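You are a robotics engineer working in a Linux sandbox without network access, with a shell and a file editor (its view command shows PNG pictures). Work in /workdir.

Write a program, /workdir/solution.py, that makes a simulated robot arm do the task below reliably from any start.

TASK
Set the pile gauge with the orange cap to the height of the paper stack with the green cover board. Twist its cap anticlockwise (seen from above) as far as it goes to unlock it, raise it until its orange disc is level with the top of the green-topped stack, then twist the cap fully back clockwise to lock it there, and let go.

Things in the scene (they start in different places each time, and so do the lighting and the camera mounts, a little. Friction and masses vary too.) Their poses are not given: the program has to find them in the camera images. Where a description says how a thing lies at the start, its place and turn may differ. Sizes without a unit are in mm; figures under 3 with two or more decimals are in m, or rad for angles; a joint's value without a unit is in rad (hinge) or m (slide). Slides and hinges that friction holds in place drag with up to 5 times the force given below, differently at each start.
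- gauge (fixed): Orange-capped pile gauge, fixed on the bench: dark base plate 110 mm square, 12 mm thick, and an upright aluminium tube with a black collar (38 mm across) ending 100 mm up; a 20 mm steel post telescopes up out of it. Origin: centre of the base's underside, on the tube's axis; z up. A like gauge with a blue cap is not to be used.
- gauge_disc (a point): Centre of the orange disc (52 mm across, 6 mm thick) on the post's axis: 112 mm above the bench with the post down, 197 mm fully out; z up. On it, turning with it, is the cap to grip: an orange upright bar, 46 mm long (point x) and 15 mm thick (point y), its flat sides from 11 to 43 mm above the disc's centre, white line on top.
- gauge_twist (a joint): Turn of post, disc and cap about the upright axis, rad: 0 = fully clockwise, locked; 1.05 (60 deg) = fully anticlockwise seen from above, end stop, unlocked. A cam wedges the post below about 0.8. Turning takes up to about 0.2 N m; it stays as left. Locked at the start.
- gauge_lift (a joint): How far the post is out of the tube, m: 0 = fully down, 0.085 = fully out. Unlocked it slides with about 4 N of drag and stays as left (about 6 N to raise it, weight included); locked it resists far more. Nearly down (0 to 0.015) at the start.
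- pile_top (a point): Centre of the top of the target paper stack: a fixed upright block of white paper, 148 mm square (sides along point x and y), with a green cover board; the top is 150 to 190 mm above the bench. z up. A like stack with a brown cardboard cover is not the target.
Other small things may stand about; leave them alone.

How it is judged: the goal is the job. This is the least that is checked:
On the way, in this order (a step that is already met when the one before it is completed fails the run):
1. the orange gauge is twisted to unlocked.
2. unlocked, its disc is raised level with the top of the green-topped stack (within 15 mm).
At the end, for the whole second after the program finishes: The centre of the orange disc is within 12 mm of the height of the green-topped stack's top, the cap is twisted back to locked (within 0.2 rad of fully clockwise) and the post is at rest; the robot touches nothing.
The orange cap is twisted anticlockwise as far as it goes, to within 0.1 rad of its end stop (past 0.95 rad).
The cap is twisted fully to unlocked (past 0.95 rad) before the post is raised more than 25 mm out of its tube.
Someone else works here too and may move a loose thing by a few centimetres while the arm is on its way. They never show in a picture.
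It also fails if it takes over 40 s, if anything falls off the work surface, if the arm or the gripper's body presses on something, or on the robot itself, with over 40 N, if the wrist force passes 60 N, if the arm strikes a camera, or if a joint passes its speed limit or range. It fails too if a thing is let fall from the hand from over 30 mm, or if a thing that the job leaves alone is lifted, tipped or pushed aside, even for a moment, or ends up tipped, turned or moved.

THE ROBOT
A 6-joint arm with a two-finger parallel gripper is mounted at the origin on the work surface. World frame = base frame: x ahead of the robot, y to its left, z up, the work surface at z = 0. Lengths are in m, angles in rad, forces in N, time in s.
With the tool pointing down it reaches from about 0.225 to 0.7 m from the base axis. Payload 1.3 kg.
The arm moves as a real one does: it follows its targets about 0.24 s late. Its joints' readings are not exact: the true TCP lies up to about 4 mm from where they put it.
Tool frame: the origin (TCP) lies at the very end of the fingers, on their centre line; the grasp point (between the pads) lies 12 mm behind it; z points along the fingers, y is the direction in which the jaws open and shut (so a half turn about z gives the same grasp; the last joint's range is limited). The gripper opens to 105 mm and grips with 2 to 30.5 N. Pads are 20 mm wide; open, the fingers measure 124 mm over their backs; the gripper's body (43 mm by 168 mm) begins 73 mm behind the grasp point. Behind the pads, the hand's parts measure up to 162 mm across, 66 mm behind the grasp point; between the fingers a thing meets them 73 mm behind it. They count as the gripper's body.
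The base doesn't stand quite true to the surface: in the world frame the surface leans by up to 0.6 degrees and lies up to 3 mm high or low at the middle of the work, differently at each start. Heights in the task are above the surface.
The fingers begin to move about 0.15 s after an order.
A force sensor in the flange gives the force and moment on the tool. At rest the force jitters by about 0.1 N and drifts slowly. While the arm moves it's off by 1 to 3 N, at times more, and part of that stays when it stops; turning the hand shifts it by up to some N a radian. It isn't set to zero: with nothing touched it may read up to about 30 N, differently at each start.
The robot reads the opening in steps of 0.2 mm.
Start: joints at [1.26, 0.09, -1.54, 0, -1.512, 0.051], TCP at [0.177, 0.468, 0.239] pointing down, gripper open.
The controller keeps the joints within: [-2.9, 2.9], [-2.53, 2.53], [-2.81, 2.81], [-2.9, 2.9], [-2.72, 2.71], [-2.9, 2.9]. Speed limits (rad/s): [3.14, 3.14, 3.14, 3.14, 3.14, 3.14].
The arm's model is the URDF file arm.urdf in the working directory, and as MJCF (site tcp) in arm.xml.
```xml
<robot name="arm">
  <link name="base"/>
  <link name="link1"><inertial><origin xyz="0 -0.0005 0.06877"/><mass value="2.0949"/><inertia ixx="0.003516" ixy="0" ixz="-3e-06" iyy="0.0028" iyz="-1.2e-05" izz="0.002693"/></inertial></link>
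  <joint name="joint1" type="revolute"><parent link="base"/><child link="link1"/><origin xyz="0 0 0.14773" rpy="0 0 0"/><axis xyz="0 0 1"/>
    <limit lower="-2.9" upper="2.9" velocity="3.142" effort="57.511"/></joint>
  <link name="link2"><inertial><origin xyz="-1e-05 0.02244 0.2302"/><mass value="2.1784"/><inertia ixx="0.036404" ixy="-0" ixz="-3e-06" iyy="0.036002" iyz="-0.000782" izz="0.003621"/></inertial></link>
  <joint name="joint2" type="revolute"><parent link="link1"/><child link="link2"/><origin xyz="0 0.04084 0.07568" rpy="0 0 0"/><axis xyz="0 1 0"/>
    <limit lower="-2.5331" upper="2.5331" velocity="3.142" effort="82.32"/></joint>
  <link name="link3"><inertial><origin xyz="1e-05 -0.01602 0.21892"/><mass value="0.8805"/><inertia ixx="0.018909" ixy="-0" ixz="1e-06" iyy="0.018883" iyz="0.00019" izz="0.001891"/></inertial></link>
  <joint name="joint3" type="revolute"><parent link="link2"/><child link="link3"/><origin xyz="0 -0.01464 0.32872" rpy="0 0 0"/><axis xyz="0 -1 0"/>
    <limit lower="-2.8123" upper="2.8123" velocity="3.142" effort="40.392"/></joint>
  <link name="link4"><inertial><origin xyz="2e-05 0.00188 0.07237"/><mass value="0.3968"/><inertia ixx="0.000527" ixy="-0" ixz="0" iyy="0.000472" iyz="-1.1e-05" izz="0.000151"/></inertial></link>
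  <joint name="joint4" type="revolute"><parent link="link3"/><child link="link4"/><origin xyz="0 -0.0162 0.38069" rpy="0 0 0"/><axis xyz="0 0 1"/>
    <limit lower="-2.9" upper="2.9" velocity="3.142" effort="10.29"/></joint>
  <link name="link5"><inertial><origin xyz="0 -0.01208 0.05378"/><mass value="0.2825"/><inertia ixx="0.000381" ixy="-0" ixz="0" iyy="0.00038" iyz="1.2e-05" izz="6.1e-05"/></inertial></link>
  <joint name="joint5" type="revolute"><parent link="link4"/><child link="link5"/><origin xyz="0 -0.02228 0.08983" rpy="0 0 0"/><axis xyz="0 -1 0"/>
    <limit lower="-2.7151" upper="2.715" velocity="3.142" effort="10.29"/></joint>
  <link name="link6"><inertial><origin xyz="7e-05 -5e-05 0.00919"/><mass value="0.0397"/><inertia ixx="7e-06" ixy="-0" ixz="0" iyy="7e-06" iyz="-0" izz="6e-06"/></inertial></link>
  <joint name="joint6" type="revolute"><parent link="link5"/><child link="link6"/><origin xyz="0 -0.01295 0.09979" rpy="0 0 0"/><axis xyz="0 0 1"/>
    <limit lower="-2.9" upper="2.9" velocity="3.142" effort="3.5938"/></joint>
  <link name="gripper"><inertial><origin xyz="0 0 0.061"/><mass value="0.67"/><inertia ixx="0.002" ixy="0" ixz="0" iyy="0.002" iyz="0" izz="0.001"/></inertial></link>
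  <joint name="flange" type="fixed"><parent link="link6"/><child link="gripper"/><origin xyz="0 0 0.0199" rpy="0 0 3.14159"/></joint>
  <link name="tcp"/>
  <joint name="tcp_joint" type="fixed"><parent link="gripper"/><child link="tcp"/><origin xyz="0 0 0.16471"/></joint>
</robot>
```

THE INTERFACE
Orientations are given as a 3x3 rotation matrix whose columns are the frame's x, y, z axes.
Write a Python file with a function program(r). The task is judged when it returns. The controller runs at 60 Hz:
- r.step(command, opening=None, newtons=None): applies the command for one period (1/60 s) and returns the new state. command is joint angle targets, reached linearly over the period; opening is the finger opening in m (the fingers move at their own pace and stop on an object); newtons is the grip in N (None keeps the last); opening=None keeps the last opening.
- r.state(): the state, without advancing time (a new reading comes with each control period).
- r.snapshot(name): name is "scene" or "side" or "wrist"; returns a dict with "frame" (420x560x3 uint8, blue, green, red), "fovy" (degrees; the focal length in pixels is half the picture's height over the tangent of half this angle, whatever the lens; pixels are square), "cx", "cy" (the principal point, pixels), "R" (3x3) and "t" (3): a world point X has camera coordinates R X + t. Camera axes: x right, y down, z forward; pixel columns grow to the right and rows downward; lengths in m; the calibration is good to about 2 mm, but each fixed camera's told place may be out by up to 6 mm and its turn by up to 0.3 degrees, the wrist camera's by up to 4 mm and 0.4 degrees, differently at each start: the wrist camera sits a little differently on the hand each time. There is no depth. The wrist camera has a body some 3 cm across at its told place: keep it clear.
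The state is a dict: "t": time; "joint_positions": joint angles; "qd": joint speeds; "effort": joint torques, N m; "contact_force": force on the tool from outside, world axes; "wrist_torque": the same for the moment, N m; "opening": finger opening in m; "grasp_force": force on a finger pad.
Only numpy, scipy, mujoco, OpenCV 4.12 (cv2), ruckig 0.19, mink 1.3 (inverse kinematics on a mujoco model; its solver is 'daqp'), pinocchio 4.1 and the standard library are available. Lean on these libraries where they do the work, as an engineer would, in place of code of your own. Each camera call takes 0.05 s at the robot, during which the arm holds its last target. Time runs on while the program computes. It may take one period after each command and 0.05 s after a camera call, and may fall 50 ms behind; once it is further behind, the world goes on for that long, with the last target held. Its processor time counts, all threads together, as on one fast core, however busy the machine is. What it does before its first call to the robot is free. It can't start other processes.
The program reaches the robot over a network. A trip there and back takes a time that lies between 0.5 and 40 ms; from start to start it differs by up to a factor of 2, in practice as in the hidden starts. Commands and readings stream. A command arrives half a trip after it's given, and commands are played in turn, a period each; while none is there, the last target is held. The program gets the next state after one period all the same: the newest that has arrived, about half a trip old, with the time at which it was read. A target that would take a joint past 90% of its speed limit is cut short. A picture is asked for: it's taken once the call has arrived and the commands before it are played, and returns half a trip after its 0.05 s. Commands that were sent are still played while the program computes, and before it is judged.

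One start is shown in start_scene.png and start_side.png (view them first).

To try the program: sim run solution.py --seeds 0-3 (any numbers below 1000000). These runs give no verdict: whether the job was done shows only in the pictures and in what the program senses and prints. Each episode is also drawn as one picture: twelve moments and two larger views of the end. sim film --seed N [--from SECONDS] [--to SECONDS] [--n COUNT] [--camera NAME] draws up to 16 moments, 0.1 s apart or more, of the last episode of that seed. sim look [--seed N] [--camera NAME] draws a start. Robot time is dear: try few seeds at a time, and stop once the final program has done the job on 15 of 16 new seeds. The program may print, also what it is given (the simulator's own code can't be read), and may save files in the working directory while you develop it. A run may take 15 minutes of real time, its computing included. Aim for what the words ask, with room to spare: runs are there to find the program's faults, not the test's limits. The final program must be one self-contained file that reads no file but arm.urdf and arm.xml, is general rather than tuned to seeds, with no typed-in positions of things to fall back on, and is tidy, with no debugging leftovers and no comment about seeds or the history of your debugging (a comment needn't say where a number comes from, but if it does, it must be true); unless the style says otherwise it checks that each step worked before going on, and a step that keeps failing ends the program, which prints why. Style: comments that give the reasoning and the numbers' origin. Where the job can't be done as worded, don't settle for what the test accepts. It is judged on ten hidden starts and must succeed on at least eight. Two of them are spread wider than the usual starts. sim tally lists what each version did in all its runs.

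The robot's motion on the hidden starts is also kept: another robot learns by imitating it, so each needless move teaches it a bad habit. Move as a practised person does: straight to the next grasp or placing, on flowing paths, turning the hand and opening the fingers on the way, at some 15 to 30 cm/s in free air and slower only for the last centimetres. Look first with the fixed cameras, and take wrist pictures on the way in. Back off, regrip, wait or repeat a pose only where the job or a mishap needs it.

View /workdir/start_scene.png

View /workdir/start_side.png

```bash
cd /workdir; ls -la; cat arm.xml; sim --help; nproc
```

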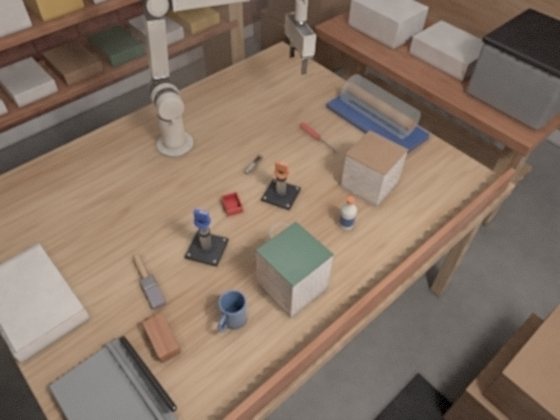

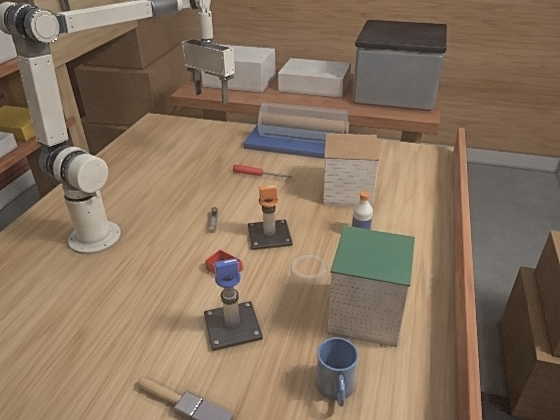

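```text
total 644
drwxr-xr-x  3 agent agent   4096 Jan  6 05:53 .
drwxr-xr-x 23 root  root    4096 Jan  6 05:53 ..
-rw-r--r--  1 agent agent   3019 Jan  1  1970 arm.urdf
-rw-r--r--  1 agent agent   2062 Jan  1  1970 arm.xml
drwxr-xr-x  2 agent agent   4096 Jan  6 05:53 pics
-rw-r--r--  1 agent agent 304986 Jan  1  1970 start_scene.png
-rw-r--r--  1 agent agent 331076 Jan  1  1970 start_side.png
<mujoco model="arm">
  <compiler angle="radian" eulerseq="XYZ"/>
  <worldbody>
    <body name="link1" pos="0 0 0.14773" euler="0 0 0">
      <joint name="joint1" axis="0 0 1" range="-2.9 2.9" armature="0.947"/>
      <inertial pos="0 -0.0005 0.06877" mass="2.0949" fullinertia="0.003516 0.0028 0.002693 0 -3e-06 -1.2e-05"/>
      <body name="link2" pos="0 0.04084 0.07568" euler="0 0 0">
        <joint name="joint2" axis="0 1 0" range="-2.5331 2.5331" armature="1.65"/>
        <inertial pos="-1e-05 0.02244 0.2302" mass="2.1784" fullinertia="0.036404 0.036002 0.003621 -0 -3e-06 -0.000782"/>
        <body name="link3" pos="0 -0.01464 0.32872" euler="0 0 0">
          <joint name="joint3" axis="0 -1 0" range="-2.8123 2.8123" armature="0.633"/>
          <inertial pos="1e-05 -0.01602 0.21892" mass="0.8805" fullinertia="0.018909 0.018883 0.001891 -0 1e-06 0.00019"/>
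          <body name="link4" pos="0 -0.0162 0.38069" euler="0 0 0">
            <joint name="joint4" axis="0 0 1" range="-2.9 2.9" armature="0.0417"/>
            <inertial pos="2e-05 0.00188 0.07237" mass="0.3968" fullinertia="0.000527 0.000472 0.000151 -0 0 -1.1e-05"/>
            <body name="link5" pos="0 -0.02228 0.08983" euler="0 0 0">
              <joint name="joint5" axis="0 -1 0" range="-2.7151 2.715" armature="0.0394"/>
              <inertial pos="0 -0.01208 0.05378" mass="0.2825" fullinertia="0.000381 0.00038 6.1e-05 -0 0 1.2e-05"/>
              <body name="link6" pos="0 -0.01295 0.09979" euler="0 0 0">
                <joint name="joint6" axis="0 0 1" range="-2.9 2.9" armature="0.00648"/>
                <inertial pos="7e-05 -5e-05 0.00919" mass="0.0397" fullinertia="7e-06 7e-06 6e-06 -0 0 -0"/>
                <body name="gripper" pos="0 0 0.0199" euler="0 0 3.14159">
                  <inertial pos="0 0 0.061" mass="0.67" diaginertia="0.002 0.002 0.001"/>
                  <site name="tcp" pos="0 0 0.16471"/>
                </body>
              </body>
            </body>
          </body>
        </body>
      </body>
    </body>
  </worldbody>
</mujoco>usage: sim [-h] {run,look,film,tally} ...

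positional arguments:
  {run,look,film,tally}

options:
  -h, --help            show this help message and exit
4
```

```bash
cd /workdir; sim run -h; sim look -h; sim film -h; sim tally -h; for s in 0 1 2; do sim look --seed $s; done; ls pics
```

```text
usage: sim run [-h] [--seeds SEEDS] [--film] program

positional arguments:
  program

options:
  -h, --help     show this help message and exit
  --seeds SEEDS
  --film
usage: sim look [-h] [--seed SEED] [--camera CAMERA]

options:
  -h, --help       show this help message and exit
  --seed SEED
  --camera CAMERA
usage: sim film [-h] [--seed SEED] [--from START] [--to STOP] [--n N]
                [--camera CAMERA]

options:
  -h, --help       show this help message and exit
  --seed SEED
  --from START
  --to STOP
  --n N
  --camera CAMERA
usage: sim tally [-h] [program]

positional arguments:
  program

options:
  -h, --help  show this help message and exit
picture: /workdir/pics/look_1.png
picture: /workdir/pics/look_2.png
picture: /workdir/pics/look_3.png
look_1.png
look_2.png
look_3.png
```

View /workdir/pics/look_1.png

View /workdir/pics/look_2.png

View /workdir/pics/look_3.png

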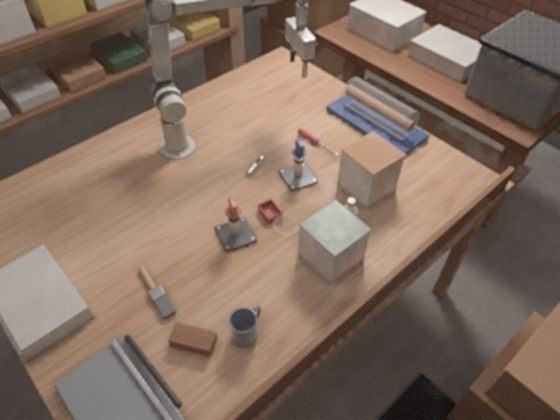

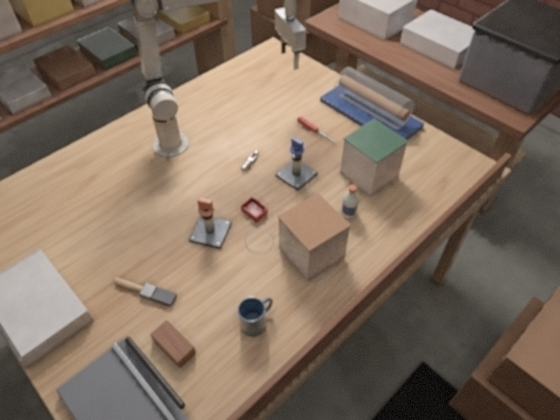

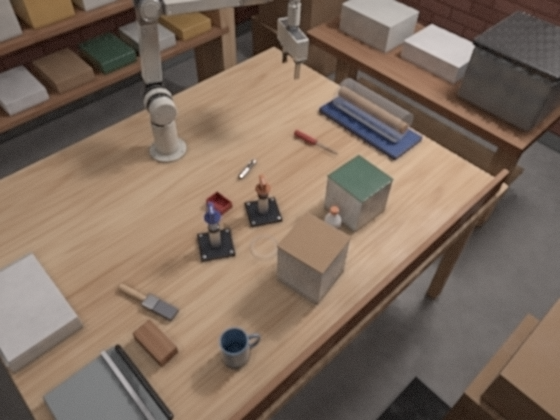

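```bash
cd /workdir; mkdir -p data; cat > grab.py <<'E'
import pickle, time, numpy as np
def program(r):
    d={n:r.snapshot(n) for n in ("scene","side","wrist")}
    d['state']=r.state()
    pickle.dump(d,open("data/g_%d.pkl"%time.time_ns(),"wb"))
    for n in ("scene","side","wrist"):
        s=d[n]; R=np.array(s['R']); print(n,s['fovy'],s['cx'],s['cy'],(-R.T@s['t']).round(3),R.round(3).tolist(), list(s))
    print(d['state'])
E
time sim run grab.py --seeds 0-7; ls data pics
```

```text
seed 0: ran (1.52 s)
  peaks (forces smoothed over 0.04 s; joint_speed as a share of its limit): {'wrist_N': 0.03, 'joint_speed': 0.0}
  printed:
    scene 46.77104369364727 275.2895322887509 198.96601948331727 [ 1.303 -0.672  1.265] [[0.669, 0.744, 0.008], [0.552, -0.489, -0.676], [-0.498, 0.456, -0.737]] ['frame', 'fovy', 'cx', 'cy', 'R', 't']
    side 47.171524174508214 282.3069308128756 213.24754152003848 [ 0.788 -0.848  0.833] [[0.966, 0.26, -0.01], [0.151, -0.59, -0.793], [-0.212, 0.764, -0.609]] ['frame', 'fovy', 'cx', 'cy', 'R', 't']
    wrist 48.3905211183736 278.55802291646864 204.88212500314125 [0.198 0.539 0.383] [[0.936, -0.352, -0.0], [-0.337, -0.897, 0.287], [-0.101, -0.269, -0.958]] ['frame', 'fovy', 'cx', 'cy', 'R', 't']
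    {'t': 0.2167, 'joint_positions': array([ 1.26050084e+00,  9.09457222e-02, -1.54188058e+00,  1.16839903e-04,
           -1.51149460e+00,  5.04984760e-02]), 'qd': array([ 0.00181324,  0.00142926,  0.00107151,  0.00015148, -0.0022899 ,
            0.00292579]), 'effort': array([-1.71776612e-02, -1.23920483e+01,  8.22395154e+00, -3.30843402e-01,
           -2.11800655e-02, -1.51553493e-03]), 'contact_force': array([  7.93474431,  15.59162739, -25.98445809]), 'wrist_torque': array([ 0.38945857, -0.46853306, -0.1653681 ]), 'grasp_force': 0.0, 'opening': 0.10515200000000001}
seed 1: ran (1.52 s)
  peaks (forces smoothed over 0.04 s; joint_speed as a share of its limit): {'wrist_N': 0.02, 'joint_speed': 0.0}
  printed:
    scene 46.77104369364727 275.2895322887509 198.96601948331727 [ 1.298 -0.644  1.261] [[0.689, 0.725, -0.018], [0.539, -0.529, -0.656], [-0.485, 0.442, -0.755]] ['frame', 'fovy', 'cx', 'cy', 'R', 't']
    side 47.171524174508214 282.3069308128756 213.24754152003848 [ 0.811 -0.846  0.83 ] [[0.956, 0.293, -0.015], [0.164, -0.574, -0.802], [-0.243, 0.765, -0.597]] ['frame', 'fovy', 'cx', 'cy', 'R', 't']
    wrist 48.3905211183736 278.55802291646864 204.88212500314125 [0.198 0.539 0.383] [[0.936, -0.352, -0.0], [-0.337, -0.897, 0.287], [-0.101, -0.269, -0.958]] ['frame', 'fovy', 'cx', 'cy', 'R', 't']
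    {'t': 0.2167, 'joint_positions': array([ 1.26050904e+00,  9.09476051e-02, -1.54188652e+00,  1.22342030e-04,
           -1.51149872e+00,  5.04990797e-02]), 'qd': array([-1.48205659e-04,  1.07059518e-03,  7.69223547e-04, -4.43590863e-03,
           -3.82115129e-04, -3.35523134e-05]), 'effort': array([-7.43349317e-02, -9.21172414e+00,  8.24516062e+00, -3.49113174e-01,
           -1.42711248e-02,  8.96710720e-04]), 'contact_force': array([  2.38613144, -14.5667684 ,  -6.47414043]), 'wrist_torque': array([-0.15623255,  0.05801084, -0.17701022]), 'grasp_force': 0.0, 'opening': 0.10515200000000001}
seed 2: ran (1.52 s)
  peaks (forces smoothed over 0.04 s; joint_speed as a share of its limit): {'wrist_N': 0.02, 'joint_speed': 0.0}
  printed:
    scene 46.77104369364727 275.2895322887509 198.96601948331727 [ 1.273 -0.648  1.257] [[0.678, 0.735, 0.018], [0.553, -0.494, -0.671], [-0.484, 0.465, -0.741]] ['frame', 'fovy', 'cx', 'cy', 'R', 't']
    side 47.171524174508214 282.3069308128756 213.24754152003848 [ 0.788 -0.841  0.833] [[0.959, 0.282, 0.026], [0.187, -0.564, -0.804], [-0.212, 0.776, -0.594]] ['frame', 'fovy', 'cx', 'cy', 'R', 't']
    wrist 48.3905211183736 278.55802291646864 204.88212500314125 [0.198 0.539 0.383] [[0.936, -0.352, -0.0], [-0.337, -0.897, 0.287], [-0.101, -0.269, -0.958]] ['frame', 'fovy', 'cx', 'cy', 'R', 't']
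    {'t': 0.2167, 'joint_positions': array([ 1.26049965e+00,  9.09375849e-02, -1.54187763e+00,  1.15990588e-04,
           -1.51149188e+00,  5.05056413e-02]), 'qd': array([ 0.0001162 , -0.00016287, -0.00253263,  0.0001162 ,  0.00303063,
            0.00016989]), 'effort': array([ 9.98463303e-03, -1.24098503e+01,  8.22236848e+00, -3.29652050e-01,
           -2.18046810e-02,  8.66812055e-03]), 'contact_force': array([ -0.65638036,  -5.51871538, -22.17409041]), 'wrist_torque': array([ 0.19755429,  0.30197585, -0.0810006 ]), 'grasp_force': 0.0, 'opening': 0.10515200000000001}
seed 3: ran (1.52 s)
  peaks (forces smoothed over 0.04 s; joint_speed as a share of its limit): {'wrist_N': 0.01, 'joint_speed': 0.0}
  printed:
    scene 46.77104369364727 275.2895322887509 198.96601948331727 [ 1.28  -0.643  1.265] [[0.67, 0.743, 0.006], [0.559, -0.499, -0.662], [-0.489, 0.447, -0.749]] ['frame', 'fovy', 'cx', 'cy', 'R', 't']
    side 47.171524174508214 282.3069308128756 213.24754152003848 [ 0.797 -0.836  0.826] [[0.955, 0.295, 0.02], [0.194, -0.575, -0.795], [-0.223, 0.763, -0.607]] ['frame', 'fovy', 'cx', 'cy', 'R', 't']
    wrist 48.3905211183736 278.55802291646864 204.88212500314125 [0.198 0.54  0.384] [[0.936, -0.352, -0.0], [-0.337, -0.897, 0.285], [-0.101, -0.267, -0.959]] ['frame', 'fovy', 'cx', 'cy', 'R', 't']
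    {'t': 0.2167, 'joint_positions': array([ 1.26049617e+00,  9.09520435e-02, -1.53973391e+00,  1.13551683e-04,
           -1.51149206e+00,  5.04987353e-02]), 'qd': array([-2.64750824e-03,  2.89514447e-03, -7.57522365e-05, -5.73770690e-04,
            2.16535475e-03,  4.35891961e-04]), 'effort': array([ 8.83925101e-02, -9.30974095e+00,  1.01501547e+01, -3.29819773e-01,
           -1.47666491e-02,  3.82524768e-03]), 'contact_force': array([7.38902475, 0.05378438, 0.64289344]), 'wrist_torque': array([-0.00227371, -0.09401734, -0.04643435]), 'grasp_force': 0.0, 'opening': 0.10515200000000001}
seed 4: ran (1.52 s)
  peaks (forces smoothed over 0.04 s; joint_speed as a share of its limit): {'wrist_N': 0.02, 'joint_speed': 0.0}
  printed:
    scene 46.77104369364727 275.2895322887509 198.96601948331727 [ 1.323 -0.646  1.256] [[0.639, 0.769, 0.005], [0.559, -0.459, -0.69], [-0.529, 0.444, -0.723]] ['frame', 'fovy', 'cx', 'cy', 'R', 't']
    side 47.171524174508214 282.3069308128756 213.24754152003848 [ 0.786 -0.833  0.833] [[0.971, 0.237, -0.021], [0.131, -0.608, -0.783], [-0.199, 0.758, -0.621]] ['frame', 'fovy', 'cx', 'cy', 'R', 't']
    wrist 48.3905211183736 278.55802291646864 204.88212500314125 [0.198 0.539 0.383] [[0.936, -0.352, -0.0], [-0.337, -0.897, 0.287], [-0.101, -0.269, -0.958]] ['frame', 'fovy', 'cx', 'cy', 'R', 't']
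    {'t': 0.2083, 'joint_positions': array([ 1.26049938e+00,  9.09448771e-02, -1.54188852e+00,  1.19079999e-04,
           -1.51149885e+00,  5.05016174e-02]), 'qd': array([-0.00357418,  0.00207856,  0.00146706, -0.00145901,  0.00150341,
           -0.00159198]), 'effort': array([-6.10565700e-02, -9.21114514e+00,  8.24272828e+00, -3.51253337e-01,
           -6.87764454e-03,  4.20228830e-03]), 'contact_force': array([-17.84000662,  -1.13709617,  -5.40776954]), 'wrist_torque': array([ 0.02406236,  0.55688886, -0.21080218]), 'grasp_force': 0.0, 'opening': 0.10515200000000001}
seed 5: ran (1.52 s)
  peaks (forces smoothed over 0.04 s; joint_speed as a share of its limit): {'wrist_N': 0.03, 'joint_speed': 0.0}
  printed:
    scene 46.77104369364727 275.2895322887509 198.96601948331727 [ 1.315 -0.655  1.256] [[0.664, 0.748, 0.004], [0.553, -0.487, -0.676], [-0.504, 0.451, -0.737]] ['frame', 'fovy', 'cx', 'cy', 'R', 't']
    side 47.171524174508214 282.3069308128756 213.24754152003848 [ 0.794 -0.854  0.841] [[0.959, 0.282, -0.009], [0.161, -0.573, -0.804], [-0.231, 0.77, -0.595]] ['frame', 'fovy', 'cx', 'cy', 'R', 't']
    wrist 48.3905211183736 278.55802291646864 204.88212500314125 [0.198 0.539 0.383] [[0.936, -0.352, -0.0], [-0.337, -0.897, 0.287], [-0.101, -0.269, -0.958]] ['frame', 'fovy', 'cx', 'cy', 'R', 't']
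    {'t': 0.2083, 'joint_positions': array([ 1.26050141e+00,  9.09502927e-02, -1.54188112e+00,  1.20400313e-04,
           -1.51149262e+00,  5.04995422e-02]), 'qd': array([-0.00153694,  0.0050533 ,  0.00185693,  0.00084172,  0.00106869,
           -0.00081787]), 'effort': array([-2.33860277e-02, -9.32470589e+00,  8.22344042e+00, -3.46824435e-01,
           -3.99274369e-02, -3.78866129e-03]), 'contact_force': array([  3.35024561, -18.35261851,  -3.27668996]), 'wrist_torque': array([-1.07971542, -0.36064773,  0.75697643]), 'grasp_force': 0.0, 'opening': 0.10515200000000001}
seed 6: ran (1.54 s)
  peaks (forces smoothed over 0.04 s; joint_speed as a share of its limit): {'wrist_N': 0.02, 'joint_speed': 0.0}
  printed:
    scene 46.77104369364727 275.2895322887509 198.96601948331727 [ 1.314 -0.639  1.267] [[0.645, 0.764, 0.008], [0.57, -0.473, -0.672], [-0.51, 0.438, -0.741]] ['frame', 'fovy', 'cx', 'cy', 'R', 't']
    side 47.171524174508214 282.3069308128756 213.24754152003848 [ 0.795 -0.821  0.821] [[0.964, 0.266, -0.005], [0.158, -0.585, -0.796], [-0.215, 0.766, -0.605]] ['frame', 'fovy', 'cx', 'cy', 'R', 't']
    wrist 48.3905211183736 278.55802291646864 204.88212500314125 [0.198 0.539 0.383] [[0.936, -0.352, -0.0], [-0.337, -0.897, 0.287], [-0.101, -0.269, -0.958]] ['frame', 'fovy', 'cx', 'cy', 'R', 't']
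    {'t': 0.225, 'joint_positions': array([ 1.26050170e+00,  9.09439379e-02, -1.54188065e+00,  1.17809710e-04,
           -1.51149742e+00,  5.05036072e-02]), 'qd': array([-2.89653342e-04, -1.14596562e-03,  8.73783425e-04,  2.24201108e-03,
            1.49658095e-05, -6.37233987e-04]), 'effort': array([-7.05094513e-02, -1.23409796e+01,  8.23375448e+00, -3.48279375e-01,
           -1.56408817e-02,  1.49302683e-03]), 'contact_force': array([-8.04028843, 20.68676993,  2.4671657 ]), 'wrist_torque': array([0.51889914, 0.18887549, 0.12663628]), 'grasp_force': 0.0, 'opening': 0.10515200000000001}
seed 7: ran (1.51 s)
  peaks (forces smoothed over 0.04 s; joint_speed as a share of its limit): {'wrist_N': 0.02, 'joint_speed': 0.0}
  printed:
    scene 46.77104369364727 275.2895322887509 198.96601948331727 [ 1.272 -0.669  1.241] [[0.702, 0.712, -0.011], [0.524, -0.527, -0.67], [-0.483, 0.464, -0.743]] ['frame', 'fovy', 'cx', 'cy', 'R', 't']
    side 47.171524174508214 282.3069308128756 213.24754152003848 [ 0.777 -0.856  0.825] [[0.967, 0.253, -0.017], [0.139, -0.587, -0.797], [-0.212, 0.769, -0.603]] ['frame', 'fovy', 'cx', 'cy', 'R', 't']
    wrist 48.3905211183736 278.55802291646864 204.88212500314125 [0.198 0.539 0.383] [[0.936, -0.352, -0.0], [-0.337, -0.897, 0.287], [-0.101, -0.269, -0.958]] ['frame', 'fovy', 'cx', 'cy', 'R', 't']
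    {'t': 0.2, 'joint_positions': array([ 1.26049707e+00,  9.09502904e-02, -1.54188063e+00,  1.17977659e-04,
           -1.51149430e+00,  5.05002225e-02]), 'qd': array([ 0.00092745, -0.00385113,  0.00503562,  0.00127055,  0.00070301,
           -0.00203837]), 'effort': array([ 2.88511175e-02, -9.33255978e+00,  8.20298732e+00, -3.40152837e-01,
           -3.81795692e-02,  5.88906100e-03]), 'contact_force': array([  4.25443279, -14.82567553,   1.7082055 ]), 'wrist_torque': array([-0.30706639, -0.08740553,  0.01514255]), 'grasp_force': 0.0, 'opening': 0.10515200000000001}
8 run
data:
g_1799214845421374967.pkl
g_1799214848166667780.pkl
g_1799214849203357316.pkl
g_1799214849742829135.pkl
g_1799214853879237573.pkl
g_1799214857114462006.pkl
g_1799214858777288429.pkl
g_1799214859797289653.pkl

pics:
look_1.png
look_2.png
look_3.png

real	0m22.915s
user	0m0.044s
sys	0m0.020s
```

```bash
cd /workdir; sim run grab.py --seeds 8-23 >/dev/null; i=0; for f in $(ls data/g_*); do mv $f data/s$i.pkl; i=$((i+1)); done
cat > mont.py <<'E'
import pickle,cv2,numpy as np
D=[pickle.load(open(f'data/s{i}.pkl','rb')) for i in range(24)]
for n in ('scene','side'):
  for k in range(2):
    ims=[D[i][n]['frame'] for i in range(12*k,12*k+12)]
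    cv2.imwrite(f'pics/m_{n}{k}.png',np.vstack([np.hstack(ims[j*4:j*4+4]) for j in range(3)]))
cv2.imwrite('pics/m_w.png',np.hstack([D[i]['wrist']['frame'] for i in range(3)]))
E
python mont.py
```

View /workdir/pics/m_side0.png

View /workdir/pics/m_scene0.png

View /workdir/pics/m_side1.png

View /workdir/pics/m_scene1.png

View /workdir/pics/m_w.png

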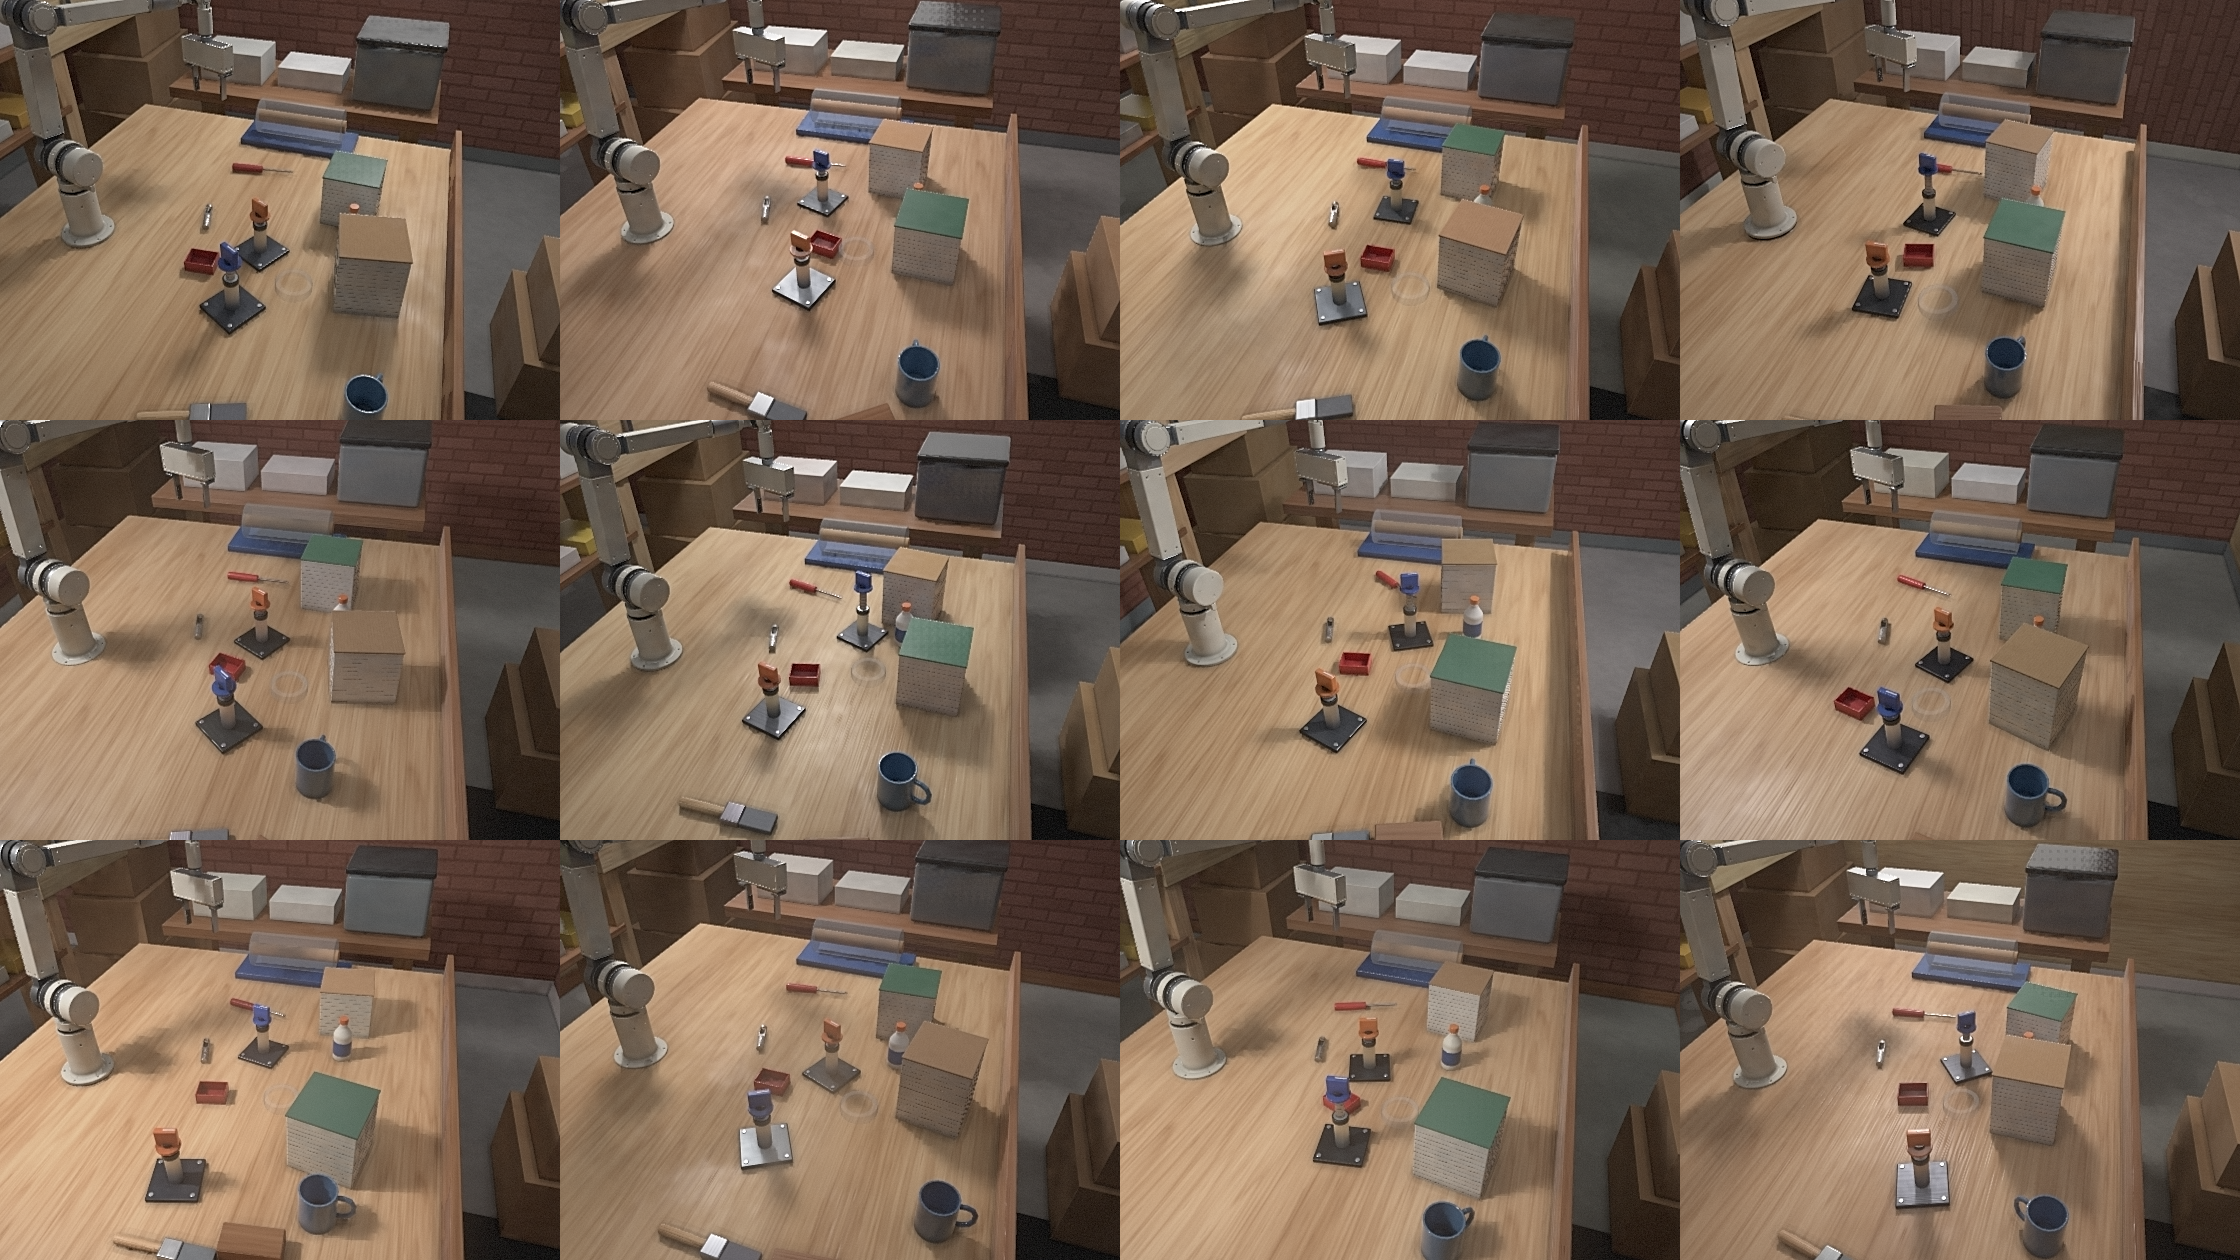

